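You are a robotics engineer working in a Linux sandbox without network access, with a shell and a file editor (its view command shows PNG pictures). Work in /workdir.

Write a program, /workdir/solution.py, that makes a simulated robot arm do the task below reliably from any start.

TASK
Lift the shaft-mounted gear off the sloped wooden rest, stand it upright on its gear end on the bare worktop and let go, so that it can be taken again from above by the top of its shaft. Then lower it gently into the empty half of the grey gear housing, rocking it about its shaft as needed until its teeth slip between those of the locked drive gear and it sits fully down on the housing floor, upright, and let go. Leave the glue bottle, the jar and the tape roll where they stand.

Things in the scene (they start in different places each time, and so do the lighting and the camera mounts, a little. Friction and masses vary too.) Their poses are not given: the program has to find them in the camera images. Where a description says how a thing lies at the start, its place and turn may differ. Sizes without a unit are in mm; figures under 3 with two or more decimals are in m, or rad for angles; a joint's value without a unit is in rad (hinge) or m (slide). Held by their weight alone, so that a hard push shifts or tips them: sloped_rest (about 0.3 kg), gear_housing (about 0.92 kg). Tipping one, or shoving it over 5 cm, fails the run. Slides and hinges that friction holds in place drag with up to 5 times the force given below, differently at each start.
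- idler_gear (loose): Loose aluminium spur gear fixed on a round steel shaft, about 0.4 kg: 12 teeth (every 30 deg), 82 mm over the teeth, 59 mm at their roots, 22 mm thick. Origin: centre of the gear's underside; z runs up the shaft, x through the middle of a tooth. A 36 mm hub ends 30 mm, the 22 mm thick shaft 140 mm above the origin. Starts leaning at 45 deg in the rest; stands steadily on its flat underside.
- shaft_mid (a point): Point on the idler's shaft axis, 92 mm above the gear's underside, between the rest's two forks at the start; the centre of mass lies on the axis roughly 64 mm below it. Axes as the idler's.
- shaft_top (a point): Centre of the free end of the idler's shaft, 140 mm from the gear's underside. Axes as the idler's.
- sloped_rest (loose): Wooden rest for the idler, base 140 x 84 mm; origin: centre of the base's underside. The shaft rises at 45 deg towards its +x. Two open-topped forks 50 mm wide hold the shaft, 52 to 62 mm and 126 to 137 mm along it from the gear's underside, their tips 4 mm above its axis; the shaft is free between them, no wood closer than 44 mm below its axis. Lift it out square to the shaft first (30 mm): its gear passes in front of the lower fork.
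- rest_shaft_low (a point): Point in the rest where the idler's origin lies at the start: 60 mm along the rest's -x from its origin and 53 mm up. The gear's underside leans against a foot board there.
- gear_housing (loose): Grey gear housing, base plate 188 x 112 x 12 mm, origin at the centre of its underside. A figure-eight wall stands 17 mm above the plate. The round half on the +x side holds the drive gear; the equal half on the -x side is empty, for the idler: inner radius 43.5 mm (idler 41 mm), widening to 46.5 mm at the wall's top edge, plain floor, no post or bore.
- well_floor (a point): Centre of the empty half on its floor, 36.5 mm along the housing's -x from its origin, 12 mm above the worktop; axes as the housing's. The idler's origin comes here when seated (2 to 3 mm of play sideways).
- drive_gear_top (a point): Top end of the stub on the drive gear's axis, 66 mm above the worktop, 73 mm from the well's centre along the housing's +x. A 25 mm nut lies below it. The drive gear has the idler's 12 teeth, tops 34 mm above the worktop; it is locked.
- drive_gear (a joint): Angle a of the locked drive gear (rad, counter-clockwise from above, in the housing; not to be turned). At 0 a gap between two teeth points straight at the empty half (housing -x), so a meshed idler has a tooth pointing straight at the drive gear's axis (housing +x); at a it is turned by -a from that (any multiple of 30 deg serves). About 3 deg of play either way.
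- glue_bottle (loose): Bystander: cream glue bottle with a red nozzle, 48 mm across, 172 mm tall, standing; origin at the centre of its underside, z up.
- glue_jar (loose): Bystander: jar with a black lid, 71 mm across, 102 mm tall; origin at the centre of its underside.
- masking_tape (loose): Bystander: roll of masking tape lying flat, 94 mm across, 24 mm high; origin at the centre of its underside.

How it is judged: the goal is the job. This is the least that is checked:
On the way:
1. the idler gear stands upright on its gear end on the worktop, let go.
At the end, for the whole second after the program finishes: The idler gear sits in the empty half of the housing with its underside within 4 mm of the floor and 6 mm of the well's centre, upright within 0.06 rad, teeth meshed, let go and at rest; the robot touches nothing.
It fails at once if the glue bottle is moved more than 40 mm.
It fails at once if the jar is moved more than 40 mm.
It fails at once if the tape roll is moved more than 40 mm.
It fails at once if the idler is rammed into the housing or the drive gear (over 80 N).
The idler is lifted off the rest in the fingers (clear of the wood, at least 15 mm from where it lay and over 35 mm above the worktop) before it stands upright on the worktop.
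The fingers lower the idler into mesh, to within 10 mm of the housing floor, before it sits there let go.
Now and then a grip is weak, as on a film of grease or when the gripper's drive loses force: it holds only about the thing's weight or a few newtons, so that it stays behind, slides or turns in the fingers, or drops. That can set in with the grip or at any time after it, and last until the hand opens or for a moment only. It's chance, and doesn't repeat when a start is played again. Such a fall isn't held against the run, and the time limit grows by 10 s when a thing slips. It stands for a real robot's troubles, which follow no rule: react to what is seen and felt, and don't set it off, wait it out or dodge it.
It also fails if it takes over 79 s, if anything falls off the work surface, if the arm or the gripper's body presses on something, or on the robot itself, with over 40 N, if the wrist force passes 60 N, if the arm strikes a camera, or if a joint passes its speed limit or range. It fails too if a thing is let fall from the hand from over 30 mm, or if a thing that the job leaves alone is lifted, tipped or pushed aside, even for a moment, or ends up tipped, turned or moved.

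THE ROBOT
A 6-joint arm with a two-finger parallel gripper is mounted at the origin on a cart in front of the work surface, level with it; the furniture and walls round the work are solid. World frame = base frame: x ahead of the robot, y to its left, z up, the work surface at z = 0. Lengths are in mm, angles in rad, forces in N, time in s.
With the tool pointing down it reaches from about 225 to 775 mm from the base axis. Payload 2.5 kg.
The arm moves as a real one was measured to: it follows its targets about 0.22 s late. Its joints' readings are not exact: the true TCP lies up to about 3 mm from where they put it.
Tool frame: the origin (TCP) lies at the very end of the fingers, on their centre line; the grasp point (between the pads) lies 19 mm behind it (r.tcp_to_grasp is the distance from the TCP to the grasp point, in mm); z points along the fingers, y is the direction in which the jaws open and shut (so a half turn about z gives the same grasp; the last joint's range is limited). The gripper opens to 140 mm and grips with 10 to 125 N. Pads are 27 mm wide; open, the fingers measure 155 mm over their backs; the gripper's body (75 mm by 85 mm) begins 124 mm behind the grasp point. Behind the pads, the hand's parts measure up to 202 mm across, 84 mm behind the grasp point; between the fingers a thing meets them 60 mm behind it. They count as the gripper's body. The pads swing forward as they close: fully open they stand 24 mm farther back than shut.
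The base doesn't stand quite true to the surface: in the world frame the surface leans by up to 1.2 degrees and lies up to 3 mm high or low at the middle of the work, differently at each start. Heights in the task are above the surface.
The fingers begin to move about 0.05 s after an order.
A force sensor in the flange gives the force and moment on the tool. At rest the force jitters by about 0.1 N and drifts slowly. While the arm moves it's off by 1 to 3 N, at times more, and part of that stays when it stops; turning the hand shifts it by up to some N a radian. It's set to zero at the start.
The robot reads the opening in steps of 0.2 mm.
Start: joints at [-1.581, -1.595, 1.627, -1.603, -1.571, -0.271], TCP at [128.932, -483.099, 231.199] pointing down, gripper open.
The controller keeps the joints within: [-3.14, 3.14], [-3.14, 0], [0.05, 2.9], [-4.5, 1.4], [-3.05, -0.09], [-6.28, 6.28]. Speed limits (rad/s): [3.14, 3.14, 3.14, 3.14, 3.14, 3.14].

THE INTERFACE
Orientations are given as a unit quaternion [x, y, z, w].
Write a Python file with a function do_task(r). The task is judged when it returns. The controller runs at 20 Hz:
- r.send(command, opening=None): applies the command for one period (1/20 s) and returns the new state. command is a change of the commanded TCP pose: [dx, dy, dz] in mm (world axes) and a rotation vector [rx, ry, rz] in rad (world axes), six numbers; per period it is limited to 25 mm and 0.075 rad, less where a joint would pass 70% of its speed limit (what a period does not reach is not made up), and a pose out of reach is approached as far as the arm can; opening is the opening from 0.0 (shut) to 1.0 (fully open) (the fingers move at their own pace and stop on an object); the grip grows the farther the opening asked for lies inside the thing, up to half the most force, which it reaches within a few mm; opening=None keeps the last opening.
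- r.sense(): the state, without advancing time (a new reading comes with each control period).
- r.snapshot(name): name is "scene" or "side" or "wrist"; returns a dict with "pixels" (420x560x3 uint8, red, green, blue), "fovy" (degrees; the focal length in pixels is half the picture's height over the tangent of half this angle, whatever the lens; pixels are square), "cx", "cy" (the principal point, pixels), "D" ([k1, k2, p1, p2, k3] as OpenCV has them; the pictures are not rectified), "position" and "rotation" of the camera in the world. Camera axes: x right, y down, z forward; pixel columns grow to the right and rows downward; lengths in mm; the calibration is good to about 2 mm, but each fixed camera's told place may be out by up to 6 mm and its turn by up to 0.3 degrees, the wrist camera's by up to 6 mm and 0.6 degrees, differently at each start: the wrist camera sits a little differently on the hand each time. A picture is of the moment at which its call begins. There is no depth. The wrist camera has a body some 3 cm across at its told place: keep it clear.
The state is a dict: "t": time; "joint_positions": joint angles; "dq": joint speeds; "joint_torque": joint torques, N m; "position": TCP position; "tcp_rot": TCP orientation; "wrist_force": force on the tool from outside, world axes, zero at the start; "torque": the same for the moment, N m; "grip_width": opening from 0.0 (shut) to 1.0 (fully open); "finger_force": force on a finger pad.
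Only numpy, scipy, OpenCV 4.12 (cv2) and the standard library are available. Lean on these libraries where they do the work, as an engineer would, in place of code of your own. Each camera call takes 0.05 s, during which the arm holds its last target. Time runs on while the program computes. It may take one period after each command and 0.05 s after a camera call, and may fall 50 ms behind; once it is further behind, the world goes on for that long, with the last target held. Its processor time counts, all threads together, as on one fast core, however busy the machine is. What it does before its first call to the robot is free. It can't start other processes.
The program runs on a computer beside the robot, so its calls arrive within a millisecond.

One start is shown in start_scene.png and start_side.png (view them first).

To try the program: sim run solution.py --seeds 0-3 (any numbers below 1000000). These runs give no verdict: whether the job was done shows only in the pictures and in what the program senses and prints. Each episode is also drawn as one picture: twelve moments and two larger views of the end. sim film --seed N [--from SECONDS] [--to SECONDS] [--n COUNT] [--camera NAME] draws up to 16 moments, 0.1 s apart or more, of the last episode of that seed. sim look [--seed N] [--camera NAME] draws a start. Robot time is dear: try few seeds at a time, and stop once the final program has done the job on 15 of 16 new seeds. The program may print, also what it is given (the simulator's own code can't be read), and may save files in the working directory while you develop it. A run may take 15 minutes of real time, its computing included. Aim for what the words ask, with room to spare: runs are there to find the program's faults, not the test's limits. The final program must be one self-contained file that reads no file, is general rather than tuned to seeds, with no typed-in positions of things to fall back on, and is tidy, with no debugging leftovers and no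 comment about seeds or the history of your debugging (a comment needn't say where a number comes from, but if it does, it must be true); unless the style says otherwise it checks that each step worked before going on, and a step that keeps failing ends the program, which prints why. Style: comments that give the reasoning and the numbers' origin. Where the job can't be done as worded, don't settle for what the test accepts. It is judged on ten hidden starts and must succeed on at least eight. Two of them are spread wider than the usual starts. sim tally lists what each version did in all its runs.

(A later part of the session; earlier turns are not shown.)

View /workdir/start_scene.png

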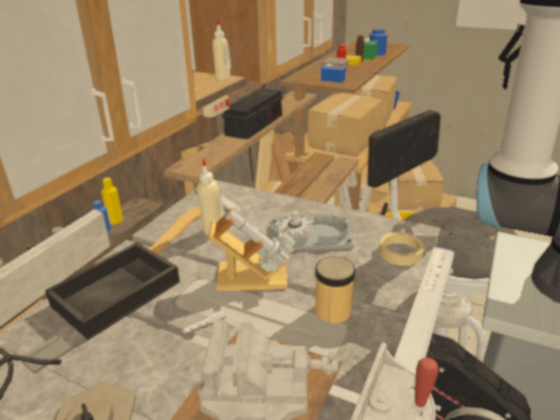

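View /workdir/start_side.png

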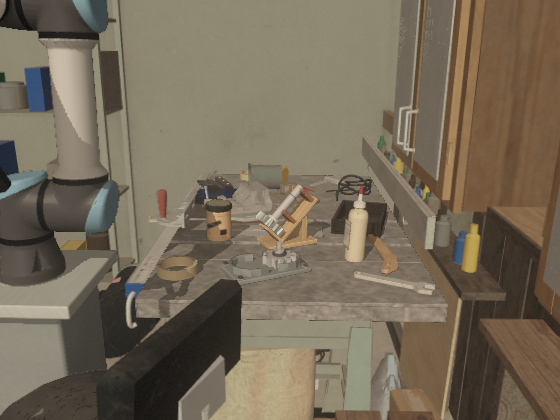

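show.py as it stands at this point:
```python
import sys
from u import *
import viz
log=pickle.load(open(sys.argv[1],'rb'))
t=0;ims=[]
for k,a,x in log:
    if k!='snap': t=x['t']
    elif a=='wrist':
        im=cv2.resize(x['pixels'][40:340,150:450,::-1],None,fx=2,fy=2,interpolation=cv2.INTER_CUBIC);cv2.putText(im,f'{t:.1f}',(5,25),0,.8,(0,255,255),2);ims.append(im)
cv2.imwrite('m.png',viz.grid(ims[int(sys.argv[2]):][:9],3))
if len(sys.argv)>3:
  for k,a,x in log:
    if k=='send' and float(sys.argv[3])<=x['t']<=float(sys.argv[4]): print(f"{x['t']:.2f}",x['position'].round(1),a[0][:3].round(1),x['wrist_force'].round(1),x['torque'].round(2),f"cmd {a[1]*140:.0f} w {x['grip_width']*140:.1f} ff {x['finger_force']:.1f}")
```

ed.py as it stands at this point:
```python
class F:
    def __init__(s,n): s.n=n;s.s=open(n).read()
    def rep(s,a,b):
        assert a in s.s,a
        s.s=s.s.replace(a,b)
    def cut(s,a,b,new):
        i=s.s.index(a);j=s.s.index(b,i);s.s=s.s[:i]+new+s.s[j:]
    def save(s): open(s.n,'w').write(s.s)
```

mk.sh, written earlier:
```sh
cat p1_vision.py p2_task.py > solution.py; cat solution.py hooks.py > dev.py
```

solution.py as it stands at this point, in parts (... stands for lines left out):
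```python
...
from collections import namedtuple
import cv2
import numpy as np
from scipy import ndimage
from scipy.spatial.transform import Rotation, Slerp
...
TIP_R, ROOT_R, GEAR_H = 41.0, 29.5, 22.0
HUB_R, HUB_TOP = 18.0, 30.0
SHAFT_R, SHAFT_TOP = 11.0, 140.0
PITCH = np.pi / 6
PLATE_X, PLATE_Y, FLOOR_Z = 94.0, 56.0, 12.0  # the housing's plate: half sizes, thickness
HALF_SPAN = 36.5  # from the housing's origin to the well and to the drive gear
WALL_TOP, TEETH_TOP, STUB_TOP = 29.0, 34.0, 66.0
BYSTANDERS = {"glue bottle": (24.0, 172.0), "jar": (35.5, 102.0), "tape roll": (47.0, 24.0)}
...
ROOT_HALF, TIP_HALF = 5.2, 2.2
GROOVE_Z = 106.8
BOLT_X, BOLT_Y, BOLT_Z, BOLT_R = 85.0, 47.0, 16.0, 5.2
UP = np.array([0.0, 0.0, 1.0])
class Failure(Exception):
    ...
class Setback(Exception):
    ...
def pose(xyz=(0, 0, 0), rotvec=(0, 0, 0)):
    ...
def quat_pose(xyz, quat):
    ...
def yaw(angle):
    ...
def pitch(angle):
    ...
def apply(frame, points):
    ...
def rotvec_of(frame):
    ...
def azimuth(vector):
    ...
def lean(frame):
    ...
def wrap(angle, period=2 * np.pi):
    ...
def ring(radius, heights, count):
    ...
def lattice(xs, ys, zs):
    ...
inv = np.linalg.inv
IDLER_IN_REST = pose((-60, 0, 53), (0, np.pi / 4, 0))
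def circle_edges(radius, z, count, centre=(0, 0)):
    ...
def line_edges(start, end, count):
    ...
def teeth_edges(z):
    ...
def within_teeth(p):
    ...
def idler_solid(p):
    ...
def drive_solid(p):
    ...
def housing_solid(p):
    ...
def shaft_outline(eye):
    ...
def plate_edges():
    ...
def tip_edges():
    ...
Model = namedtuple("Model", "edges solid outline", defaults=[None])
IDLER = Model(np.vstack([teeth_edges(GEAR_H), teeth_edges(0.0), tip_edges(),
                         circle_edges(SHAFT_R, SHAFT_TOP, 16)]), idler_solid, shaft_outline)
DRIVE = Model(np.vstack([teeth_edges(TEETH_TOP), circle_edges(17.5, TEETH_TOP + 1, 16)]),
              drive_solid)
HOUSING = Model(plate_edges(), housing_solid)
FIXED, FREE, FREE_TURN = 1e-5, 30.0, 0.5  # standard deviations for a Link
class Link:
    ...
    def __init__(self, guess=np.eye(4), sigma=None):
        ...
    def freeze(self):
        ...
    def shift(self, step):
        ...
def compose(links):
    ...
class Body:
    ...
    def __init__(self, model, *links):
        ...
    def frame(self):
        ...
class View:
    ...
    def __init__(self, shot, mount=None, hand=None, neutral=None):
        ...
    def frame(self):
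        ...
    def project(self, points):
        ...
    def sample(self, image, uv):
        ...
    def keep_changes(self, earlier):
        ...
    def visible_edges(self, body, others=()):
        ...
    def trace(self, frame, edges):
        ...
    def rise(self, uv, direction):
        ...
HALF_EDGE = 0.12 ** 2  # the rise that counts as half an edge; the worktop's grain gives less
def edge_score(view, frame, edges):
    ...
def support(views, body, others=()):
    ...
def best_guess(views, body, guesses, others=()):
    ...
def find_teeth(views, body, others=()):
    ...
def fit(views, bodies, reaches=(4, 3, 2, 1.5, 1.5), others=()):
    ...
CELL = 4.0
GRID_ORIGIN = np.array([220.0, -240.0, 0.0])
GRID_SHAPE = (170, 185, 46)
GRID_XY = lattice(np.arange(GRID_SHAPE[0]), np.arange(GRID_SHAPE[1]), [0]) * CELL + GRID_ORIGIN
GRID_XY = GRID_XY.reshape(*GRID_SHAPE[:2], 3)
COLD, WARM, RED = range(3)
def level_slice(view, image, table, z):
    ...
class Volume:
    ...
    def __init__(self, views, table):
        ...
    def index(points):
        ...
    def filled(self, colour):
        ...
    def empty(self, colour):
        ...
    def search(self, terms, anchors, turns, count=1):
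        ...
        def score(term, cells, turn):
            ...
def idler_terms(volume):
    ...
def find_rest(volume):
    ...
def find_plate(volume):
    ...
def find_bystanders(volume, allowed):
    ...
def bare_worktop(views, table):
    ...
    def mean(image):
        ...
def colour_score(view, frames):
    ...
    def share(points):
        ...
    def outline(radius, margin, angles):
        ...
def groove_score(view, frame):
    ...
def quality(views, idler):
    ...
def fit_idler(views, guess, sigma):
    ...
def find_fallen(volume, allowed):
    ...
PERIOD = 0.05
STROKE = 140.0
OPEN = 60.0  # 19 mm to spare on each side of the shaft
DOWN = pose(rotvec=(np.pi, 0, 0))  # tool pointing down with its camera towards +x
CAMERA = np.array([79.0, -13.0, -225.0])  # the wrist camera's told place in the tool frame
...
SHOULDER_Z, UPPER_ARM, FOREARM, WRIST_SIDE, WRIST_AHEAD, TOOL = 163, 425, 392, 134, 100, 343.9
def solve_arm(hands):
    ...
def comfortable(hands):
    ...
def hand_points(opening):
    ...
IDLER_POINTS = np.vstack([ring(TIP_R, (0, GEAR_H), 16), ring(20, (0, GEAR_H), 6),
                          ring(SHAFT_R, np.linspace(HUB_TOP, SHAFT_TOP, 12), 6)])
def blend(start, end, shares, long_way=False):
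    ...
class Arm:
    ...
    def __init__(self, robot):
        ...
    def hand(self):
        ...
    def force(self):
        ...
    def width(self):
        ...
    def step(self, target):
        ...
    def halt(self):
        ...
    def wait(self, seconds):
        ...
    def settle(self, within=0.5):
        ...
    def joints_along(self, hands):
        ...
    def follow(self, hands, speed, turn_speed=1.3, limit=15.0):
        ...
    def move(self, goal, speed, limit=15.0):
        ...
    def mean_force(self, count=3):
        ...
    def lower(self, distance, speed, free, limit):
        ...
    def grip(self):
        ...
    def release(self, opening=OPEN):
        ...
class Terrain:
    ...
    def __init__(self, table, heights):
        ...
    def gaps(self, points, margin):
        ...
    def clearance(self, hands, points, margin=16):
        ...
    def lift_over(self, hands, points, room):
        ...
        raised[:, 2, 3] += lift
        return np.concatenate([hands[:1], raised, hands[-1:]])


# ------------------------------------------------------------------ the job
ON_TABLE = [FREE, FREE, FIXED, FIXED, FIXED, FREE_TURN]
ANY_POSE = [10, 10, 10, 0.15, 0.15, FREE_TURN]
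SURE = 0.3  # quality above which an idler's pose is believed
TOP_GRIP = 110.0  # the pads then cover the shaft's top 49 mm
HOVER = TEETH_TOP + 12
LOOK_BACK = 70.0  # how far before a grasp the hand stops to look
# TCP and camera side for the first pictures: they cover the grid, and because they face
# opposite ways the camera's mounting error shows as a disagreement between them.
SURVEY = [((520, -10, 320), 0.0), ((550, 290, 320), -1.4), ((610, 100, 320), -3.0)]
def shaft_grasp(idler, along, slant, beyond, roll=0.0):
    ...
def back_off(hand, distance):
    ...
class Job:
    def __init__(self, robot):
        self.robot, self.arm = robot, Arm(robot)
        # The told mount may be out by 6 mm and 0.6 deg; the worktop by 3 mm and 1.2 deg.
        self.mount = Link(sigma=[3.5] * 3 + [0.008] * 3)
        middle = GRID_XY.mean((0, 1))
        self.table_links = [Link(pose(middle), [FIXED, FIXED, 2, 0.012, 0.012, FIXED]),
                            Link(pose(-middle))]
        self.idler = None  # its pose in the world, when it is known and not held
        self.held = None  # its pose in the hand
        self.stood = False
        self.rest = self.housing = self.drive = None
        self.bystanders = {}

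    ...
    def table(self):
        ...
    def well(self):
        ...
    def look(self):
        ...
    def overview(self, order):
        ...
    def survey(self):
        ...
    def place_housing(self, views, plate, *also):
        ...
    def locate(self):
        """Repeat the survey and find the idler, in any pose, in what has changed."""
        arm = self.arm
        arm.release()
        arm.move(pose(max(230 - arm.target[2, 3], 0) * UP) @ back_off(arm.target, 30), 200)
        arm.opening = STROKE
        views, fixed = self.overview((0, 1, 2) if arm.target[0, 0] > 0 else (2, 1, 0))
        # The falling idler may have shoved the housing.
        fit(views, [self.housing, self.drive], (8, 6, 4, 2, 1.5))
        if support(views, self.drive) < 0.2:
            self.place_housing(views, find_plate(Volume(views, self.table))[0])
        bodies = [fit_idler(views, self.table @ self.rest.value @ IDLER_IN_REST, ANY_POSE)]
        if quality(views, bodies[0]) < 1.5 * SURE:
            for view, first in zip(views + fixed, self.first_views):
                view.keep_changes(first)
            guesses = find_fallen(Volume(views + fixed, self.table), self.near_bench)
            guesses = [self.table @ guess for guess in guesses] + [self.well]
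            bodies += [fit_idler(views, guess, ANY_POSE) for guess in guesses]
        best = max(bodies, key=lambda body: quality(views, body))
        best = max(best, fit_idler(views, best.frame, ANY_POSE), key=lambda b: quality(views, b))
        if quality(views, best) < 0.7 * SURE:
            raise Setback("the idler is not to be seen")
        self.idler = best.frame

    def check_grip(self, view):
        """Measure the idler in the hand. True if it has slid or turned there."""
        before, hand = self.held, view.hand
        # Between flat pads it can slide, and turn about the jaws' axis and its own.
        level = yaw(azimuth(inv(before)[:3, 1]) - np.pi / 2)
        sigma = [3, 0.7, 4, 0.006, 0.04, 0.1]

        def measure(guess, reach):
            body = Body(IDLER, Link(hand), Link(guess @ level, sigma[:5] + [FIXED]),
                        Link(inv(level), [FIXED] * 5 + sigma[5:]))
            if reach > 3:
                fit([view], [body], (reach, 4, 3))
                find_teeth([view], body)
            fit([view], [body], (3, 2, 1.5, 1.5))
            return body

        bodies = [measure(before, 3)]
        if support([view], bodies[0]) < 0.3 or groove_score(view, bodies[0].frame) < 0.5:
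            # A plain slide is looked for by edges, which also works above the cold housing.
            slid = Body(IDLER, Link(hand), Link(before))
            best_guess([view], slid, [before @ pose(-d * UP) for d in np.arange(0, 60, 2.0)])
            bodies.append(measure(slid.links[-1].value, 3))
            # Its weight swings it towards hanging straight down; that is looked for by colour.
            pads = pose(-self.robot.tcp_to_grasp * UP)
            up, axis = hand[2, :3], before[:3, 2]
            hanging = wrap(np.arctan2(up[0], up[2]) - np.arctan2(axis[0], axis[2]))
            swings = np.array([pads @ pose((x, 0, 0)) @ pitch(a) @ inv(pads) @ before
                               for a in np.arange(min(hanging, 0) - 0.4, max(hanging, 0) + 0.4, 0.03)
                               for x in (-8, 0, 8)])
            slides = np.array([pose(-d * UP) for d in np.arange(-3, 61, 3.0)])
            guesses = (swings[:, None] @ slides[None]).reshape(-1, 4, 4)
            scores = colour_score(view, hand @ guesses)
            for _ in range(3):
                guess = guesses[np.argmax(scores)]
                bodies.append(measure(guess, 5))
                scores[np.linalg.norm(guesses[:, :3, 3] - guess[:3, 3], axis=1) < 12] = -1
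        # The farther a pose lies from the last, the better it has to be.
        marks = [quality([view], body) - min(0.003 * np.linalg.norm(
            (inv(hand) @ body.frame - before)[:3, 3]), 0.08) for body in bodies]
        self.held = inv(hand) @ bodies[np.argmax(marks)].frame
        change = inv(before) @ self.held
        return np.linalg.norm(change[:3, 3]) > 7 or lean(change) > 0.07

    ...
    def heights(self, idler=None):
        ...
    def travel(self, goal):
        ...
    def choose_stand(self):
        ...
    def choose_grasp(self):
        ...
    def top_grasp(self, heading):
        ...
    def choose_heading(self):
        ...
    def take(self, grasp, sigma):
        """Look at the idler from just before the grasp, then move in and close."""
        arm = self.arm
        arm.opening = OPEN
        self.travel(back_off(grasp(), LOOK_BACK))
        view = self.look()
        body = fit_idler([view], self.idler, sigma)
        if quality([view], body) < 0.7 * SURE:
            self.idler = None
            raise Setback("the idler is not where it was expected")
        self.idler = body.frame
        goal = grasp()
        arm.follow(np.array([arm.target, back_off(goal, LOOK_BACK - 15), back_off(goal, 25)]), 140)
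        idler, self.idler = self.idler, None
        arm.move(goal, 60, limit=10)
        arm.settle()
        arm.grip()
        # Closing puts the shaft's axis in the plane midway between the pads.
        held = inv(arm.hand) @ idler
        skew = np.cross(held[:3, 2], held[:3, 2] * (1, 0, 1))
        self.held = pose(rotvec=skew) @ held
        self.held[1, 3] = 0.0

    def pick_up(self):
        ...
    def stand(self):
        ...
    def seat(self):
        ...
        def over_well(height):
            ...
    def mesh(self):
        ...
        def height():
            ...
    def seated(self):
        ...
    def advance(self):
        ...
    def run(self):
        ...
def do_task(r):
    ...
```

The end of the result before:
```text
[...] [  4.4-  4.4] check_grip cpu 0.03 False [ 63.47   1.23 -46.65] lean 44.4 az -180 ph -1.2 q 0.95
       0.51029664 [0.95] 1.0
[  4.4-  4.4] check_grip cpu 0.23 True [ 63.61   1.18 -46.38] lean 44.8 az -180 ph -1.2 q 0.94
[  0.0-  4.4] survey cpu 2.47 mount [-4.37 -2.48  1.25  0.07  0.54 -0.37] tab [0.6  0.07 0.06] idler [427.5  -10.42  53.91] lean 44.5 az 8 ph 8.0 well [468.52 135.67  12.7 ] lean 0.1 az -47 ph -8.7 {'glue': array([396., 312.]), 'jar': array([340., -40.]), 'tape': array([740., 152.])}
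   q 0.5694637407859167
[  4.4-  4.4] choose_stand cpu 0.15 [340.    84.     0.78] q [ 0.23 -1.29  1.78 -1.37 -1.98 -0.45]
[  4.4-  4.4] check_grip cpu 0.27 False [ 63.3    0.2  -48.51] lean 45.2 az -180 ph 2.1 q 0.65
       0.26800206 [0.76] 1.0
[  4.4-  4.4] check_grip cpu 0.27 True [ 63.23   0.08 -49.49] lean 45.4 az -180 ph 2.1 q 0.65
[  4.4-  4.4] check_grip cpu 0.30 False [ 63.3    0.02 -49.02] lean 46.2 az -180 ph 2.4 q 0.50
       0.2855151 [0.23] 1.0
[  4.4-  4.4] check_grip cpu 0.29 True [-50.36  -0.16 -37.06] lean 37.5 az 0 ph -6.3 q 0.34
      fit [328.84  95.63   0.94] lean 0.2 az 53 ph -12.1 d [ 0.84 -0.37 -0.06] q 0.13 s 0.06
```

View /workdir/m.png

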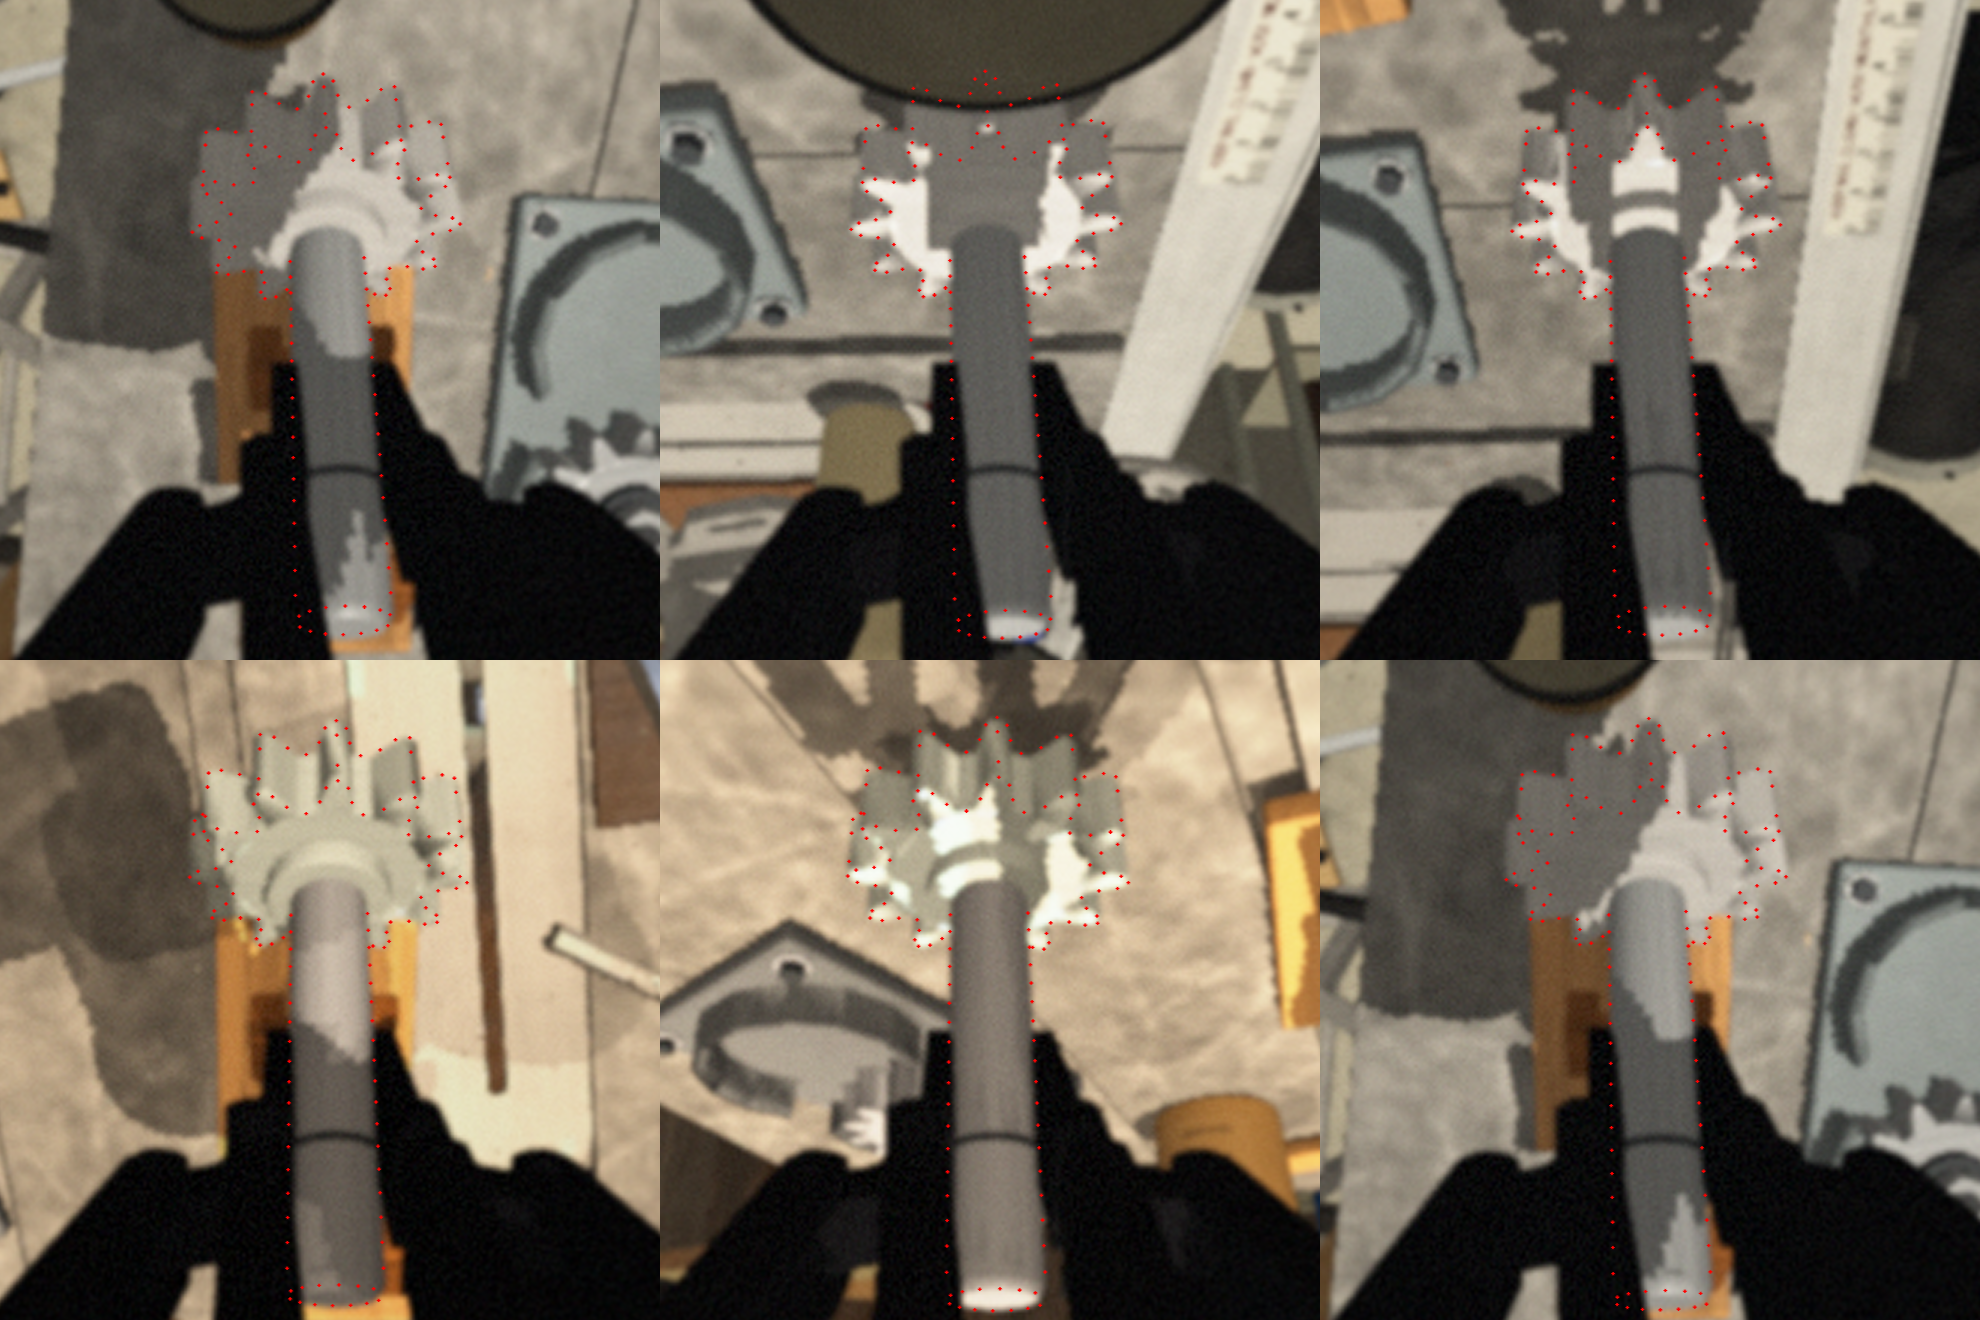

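```bash
cd /workdir; python3 show.py d/run_598035.pkl 4 11.1 11.6; python3 - <<'E'
from ed import F
f=F('p2_task.py')
f.rep("""        self.held = inv(hand) @ bodies[np.argmax(marks)].frame
""","""        if max(marks) > SURE:
            self.held = inv(hand) @ bodies[np.argmax(marks)].frame
""")
f.rep("SURE = 0.3 ","SURE = 0.35 ")
f.rep("< 0.7 * SURE:\n            self.idler = None","< SURE:\n            self.idler = None")
f.save()
E
sh mk.sh; sim run dev.py --seeds 11,14,5,20
```

```text
11.14 [471.   -4.6 145.3] [0. 0. 0.] [ 4.  -8.3 -4.7] [-0.22 -0.32  0.04] cmd 0 w 18.8 ff 60.9
11.19 [470.9  -4.6 146.7] [0. 0. 0.] [ 2.8 -8.2 -3.5] [-0.47  0.31  0.07] cmd 0 w 18.8 ff 60.4
11.24 [470.8  -4.6 147.5] [0. 0. 0.] [ 8.  -7.5 -9.5] [-0.02 -1.83  0.07] cmd 0 w 18.3 ff 63.2
11.29 [470.8  -4.6 148.1] [0. 0. 0.] [ 3.3 -8.5 -5.1] [-0.32  0.03  0.05] cmd 0 w 18.3 ff 63.4
11.34 [470.8  -4.6 148.5] [0. 0. 0.] [ 4.3 -7.9 -5.5] [-0.21 -0.27  0.05] cmd 0 w 18.3 ff 63.3
11.53 [470.7  -4.6 149.1] [0.  0.  1.8] [ 4.3 -8.1 -5.2] [-0.2  -0.3   0.04] cmd 0 w 18.3 ff 63.4
11.58 [470.7  -4.6 149.2] [0.  0.  3.6] [ 4.6 -8.  -6. ] [-0.2  -0.3   0.04] cmd 0 w 18.3 ff 63.4
seed 11: ran (30.09 s, 0.49 s of it while the program computed)
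  peaks (forces smoothed over 0.04 s; joint_speed as a share of its limit): {'wrist_N': 11.69, 'joint_speed': 0.59}
  printed:
    [  0.0-  5.7] survey cpu 1.93 mount [-3.16 -2.52 -3.19  0.09 -0.25 -0.73] tab [-0.83 -0.09 -0.99] idler [484.23 310.22  50.89] lean 44.2 az -21 ph 8.2 well [405.74 123.99   8.55] lean 1.0 az 175 ph 0.4 {'glue': array([372., -36.]), 'jar': array([796., 140.]), 'tape': array([404., 300.])}
          fit [483.47 308.93  50.96] lean 44.2 az -21 ph 7.8 d [-0.76 -1.29  0.07] q 0.84 s 0.48
    [  5.7- 10.0] take cpu 0.16 [ 65.08  -0.   -46.3 ] lean 45.0 az -180 ph -1.2 w 19.0 ff 61
    [ 11.2- 11.2] check_grip cpu 0.02 False [ 64.22   0.54 -47.49] lean 44.9 az -180 ph -0.4 q 0.73
    [ 11.2- 11.2] choose_stand cpu 0.15 [615.99 144.     0.15] q [-0.32 -1.38  2.29 -3.   -0.93  2.32]
    [ 14.1- 14.1] check_grip cpu 0.02 False [ 64.27   1.04 -47.97] lean 45.2 az -180 ph -0.7 q 0.92
    [ 14.7- 15.7] lower cpu 0.02 True F [-1.13 -0.68  7.38] z 78.4
    [ 11.0- 16.5] stand cpu 0.39 
          fit [614.37 144.64  -1.23] lean 0.1 az 80 ph 8.5 d [-1.62  0.64 -1.38] q 0.97 s 0.56
    [ 16.5- 21.1] take cpu 0.18 [ -0.16  -0.   -91.42] lean 0.0 az -0 ph 5.6 w 19.7 ff 61
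    [ 22.2- 22.2] check_grip cpu 0.03 False [ -0.12   0.42 -91.9 ] lean 0.3 az -10 ph 5.5 q 0.82
    [ 24.2- 24.2] check_grip cpu 0.02 False [  0.15   0.58 -89.55] lean 0.7 az 6 ph 5.6 q 0.74
    [ 25.1- 27.4] lower cpu 0.08 True F [-1.56 -0.49 14.97] z 100.2
    [ 25.0- 27.4] mesh cpu 0.09 drive 0.83 [-0.13 -0.09  2.12] lean 0.0 az 158 ph -0.0 well [406.   123.57   8.55] lean 1.0 az 175 ph 0.2
          fit [406.03 123.79  13.81] lean 1.1 az -119 ph 0.3 d [0.02 0.22 5.26] q 0.79 s 0.64
    [ 28.4- 28.7] seated cpu 0.10 True
    the idler sits in mesh
    d/run_598037.pkl
seed 14: ran (28.42 s, 0.52 s of it while the program computed)
  peaks (forces smoothed over 0.04 s; joint_speed as a share of its limit): {'wrist_N': 12.98, 'joint_speed': 0.59}
  printed:
    [  0.0-  5.7] survey cpu 1.78 mount [-2.37 -1.98 -1.56 -0.18  0.23 -0.54] tab [-0.34 -0.5  -0.02] idler [601.31 -57.21  54.43] lean 44.8 az -5 ph -6.2 well [543.27 151.92  11.45] lean 0.5 az 92 ph 4.9 {'glue': array([432., 304.]), 'jar': array([764., 156.]), 'tape': array([364., -16.])}
          fit [602.81 -54.93  56.27] lean 45.2 az -5 ph -5.1 d [1.5  2.27 1.84] q 0.85 s 0.43
    [  5.7-  9.9] take cpu 0.15 [ 65.24  -0.   -46.3 ] lean 45.0 az 180 ph -0.3 w 19.2 ff 61
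    [ 11.2- 11.2] check_grip cpu 0.02 False [ 64.74  -0.37 -46.03] lean 45.4 az -180 ph 0.8 q 0.77
    [ 11.2- 11.2] choose_stand cpu 0.08 [436.    84.     0.01] q [ 0.42 -1.47  2.24 -2.36 -2.37 -1.61]
    [ 13.5- 13.5] check_grip cpu 0.02 False [ 65.     0.01 -44.29] lean 44.6 az -180 ph -0.4 q 0.87
    [ 14.3- 15.0] lower cpu 0.02 True F [-6.66 -0.71 15.03] z 78.3
    [ 10.9- 15.9] stand cpu 0.36 
          fit [435.05  82.81   0.85] lean 0.6 az 75 ph -3.3 d [-0.95 -1.19  0.83] q 0.95 s 0.55
    [ 15.9- 20.2] take cpu 0.17 [ -0.12  -0.   -91.44] lean 0.0 az -0 ph 6.3 w 19.7 ff 61
    [ 21.3- 21.3] check_grip cpu 0.02 False [  0.11  -0.3  -89.97] lean 0.3 az 20 ph 6.4 q 0.89
    [ 22.7- 22.7] check_grip cpu 0.03 False [ -0.17  -0.46 -91.63] lean 0.2 az 38 ph 6.1 q 0.54
    [ 23.5- 25.8] lower cpu 0.08 True F [-2.75  1.9  13.13] z 105.2
    [ 23.3- 25.8] mesh cpu 0.08 drive 0.51 [0.37 0.24 2.12] lean 0.0 az 178 ph 0.0 well [543.12 150.28  11.46] lean 0.5 az 92 ph 5.0
          fit [542.5  150.62  13.41] lean 1.0 az 73 ph 5.2 d [-0.62  0.34  1.95] q 0.68 s 0.45
    [ 26.8- 27.1] seated cpu 0.11 True
    the idler sits in mesh
    d/run_598037.pkl
seed 5: ran (30.63 s, 0.53 s of it while the program computed)
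  peaks (forces smoothed over 0.04 s; joint_speed as a share of its limit): {'wrist_N': 9.41, 'joint_speed': 0.59}
  printed:
    [  0.0-  5.7] survey cpu 1.91 mount [-2.35  4.6  -1.74 -0.18  0.05 -0.79] tab [-0.91  0.06  0.09] idler [432.22 120.01  52.52] lean 45.2 az -44 ph -11.3 well [497.25 263.2   11.33] lean 0.1 az -34 ph 6.4 {'glue': array([396., 332.]), 'jar': array([368., -20.]), 'tape': array([772., 136.])}
          fit [433.69 119.01  51.94] lean 45.1 az -44 ph -11.4 d [ 1.48 -0.99 -0.58] q 0.83 s 0.42
    [  5.7- 10.0] take cpu 0.17 [ 65.18  -0.   -46.26] lean 45.0 az -180 ph 2.1 w 19.2 ff 61
    [ 11.2- 11.2] check_grip cpu 0.01 False [ 61.99   0.06 -50.03] lean 43.8 az -180 ph 4.5 q 0.71
    [ 11.2- 11.2] choose_stand cpu 0.17 [688.   216.    -1.02] q [ 0.43 -0.92  1.39 -2.07 -2.33 -1.61]
    [ 13.9- 13.9] check_grip cpu 0.02 False [ 61.65   0.13 -49.4 ] lean 43.0 az -180 ph 5.1 q 0.86
    [ 14.7- 15.1] lower cpu 0.01 True F [-2.24 -0.37  6.07] z 81.0
    [ 11.0- 15.9] stand cpu 0.41 
          fit [685.91 215.38  -1.14] lean 1.1 az -52 ph -0.5 d [-2.09 -0.62 -0.11] q 0.91 s 0.57
    [ 15.9- 21.9] take cpu 0.26 [ -0.12  -0.   -91.47] lean 0.0 az 0 ph 12.2 w 19.9 ff 61
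    [ 23.0- 23.0] check_grip cpu 0.03 False [  0.24  -0.04 -89.67] lean 0.2 az -17 ph 12.0 q 0.87
    [ 24.9- 24.9] check_grip cpu 0.02 False [  0.49   0.   -87.68] lean 0.6 az -6 ph 12.0 q 0.67
    [ 25.8- 28.0] lower cpu 0.07 True F [-0.97 -1.82 12.5 ] z 102.9
    [ 25.7- 28.0] mesh cpu 0.08 drive 0.61 [ 0.23 -0.12  3.87] lean 0.0 az 162 ph -0.0 well [496.26 260.87  11.33] lean 0.1 az -34 ph 6.6
          fit [496.   260.68  13.65] lean 0.1 az -14 ph 6.5 d [-0.26 -0.18  2.32] q 0.68 s 0.52
    [ 29.0- 29.3] seated cpu 0.11 True
    the idler sits in mesh
    d/run_598041.pkl
seed 20: ran (28.9 s, 0.45 s of it while the program computed)
  peaks (forces smoothed over 0.04 s; joint_speed as a share of its limit): {'wrist_N': 9.05, 'joint_speed': 0.59}
  printed:
    [  0.0-  5.7] survey cpu 1.60 mount [-2.83  0.28  2.29  0.18  0.37 -0.47] tab [ 0.71 -0.41 -0.69] idler [533.09  17.56  54.61] lean 43.9 az 43 ph 10.3 well [524.25 235.35  11.52] lean 0.8 az 149 ph -2.4 {'glue': array([812.,  88.]), 'jar': array([392., 304.]), 'tape': array([416., -44.])}
          fit [533.84  16.8   55.08] lean 45.8 az 43 ph 10.1 d [ 0.75 -0.76  0.46] q 0.91 s 0.52
    [  5.7-  9.7] take cpu 0.15 [ 65.19  -0.   -46.3 ] lean 45.0 az 180 ph -2.8 w 19.4 ff 61
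    [ 11.0- 11.0] check_grip cpu 0.02 False [ 65.48   0.23 -46.7 ] lean 45.6 az -180 ph -1.8 q 0.83
    [ 11.0- 11.0] choose_stand cpu 0.19 [460.01 108.    -0.33] q [-0.65 -1.72  2.4  -2.08 -0.79  1.31]
    [ 13.1- 13.1] check_grip cpu 0.02 False [ 65.59   0.33 -47.93] lean 44.7 az -180 ph -1.5 q 0.75
    [ 13.8- 14.7] lower cpu 0.02 True F [-2.07  1.06 11.99] z 79.1
    [ 10.7- 15.5] stand cpu 0.42 
          fit [457.09 106.33  -0.57] lean 1.0 az 72 ph 1.2 d [-2.91 -1.67 -0.24] q 1.03 s 0.62
    [ 15.5- 20.1] take cpu 0.23 [ -0.2   -0.   -91.44] lean 0.0 az -0 ph 0.1 w 19.7 ff 61
    [ 21.1- 21.1] check_grip cpu 0.02 False [  0.29   0.1  -91.07] lean 0.3 az 44 ph 0.2 q 0.90
    [ 22.6- 22.6] check_grip cpu 0.02 False [  0.72   0.13 -88.96] lean 0.5 az 48 ph 0.2 q 0.77
    [ 23.9- 26.2] lower cpu 0.09 True F [ 0.72  0.29 10.54] z 102.6
    [ 23.8- 26.2] mesh cpu 0.09 drive 0.76 [0.22 0.12 2.17] lean 0.1 az 157 ph -0.0 well [523.94 234.7   11.52] lean 0.8 az 149 ph -2.0
          fit [522.96 234.77  16.73] lean 1.2 az 27 ph -2.6 d [-0.98  0.07  5.2 ] q 0.88 s 0.68
    [ 27.2- 27.6] seated cpu 0.12 True
    the idler sits in mesh
    d/run_598032.pkl
seed 5 drawn, picture: /workdir/pics/film_15_5.png
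seed 11 drawn, picture: /workdir/pics/film_15_11.png
seed 14 drawn, picture: /workdir/pics/film_15_14.png
seed 20 drawn, picture: /workdir/pics/film_15_20.png
4 run
```

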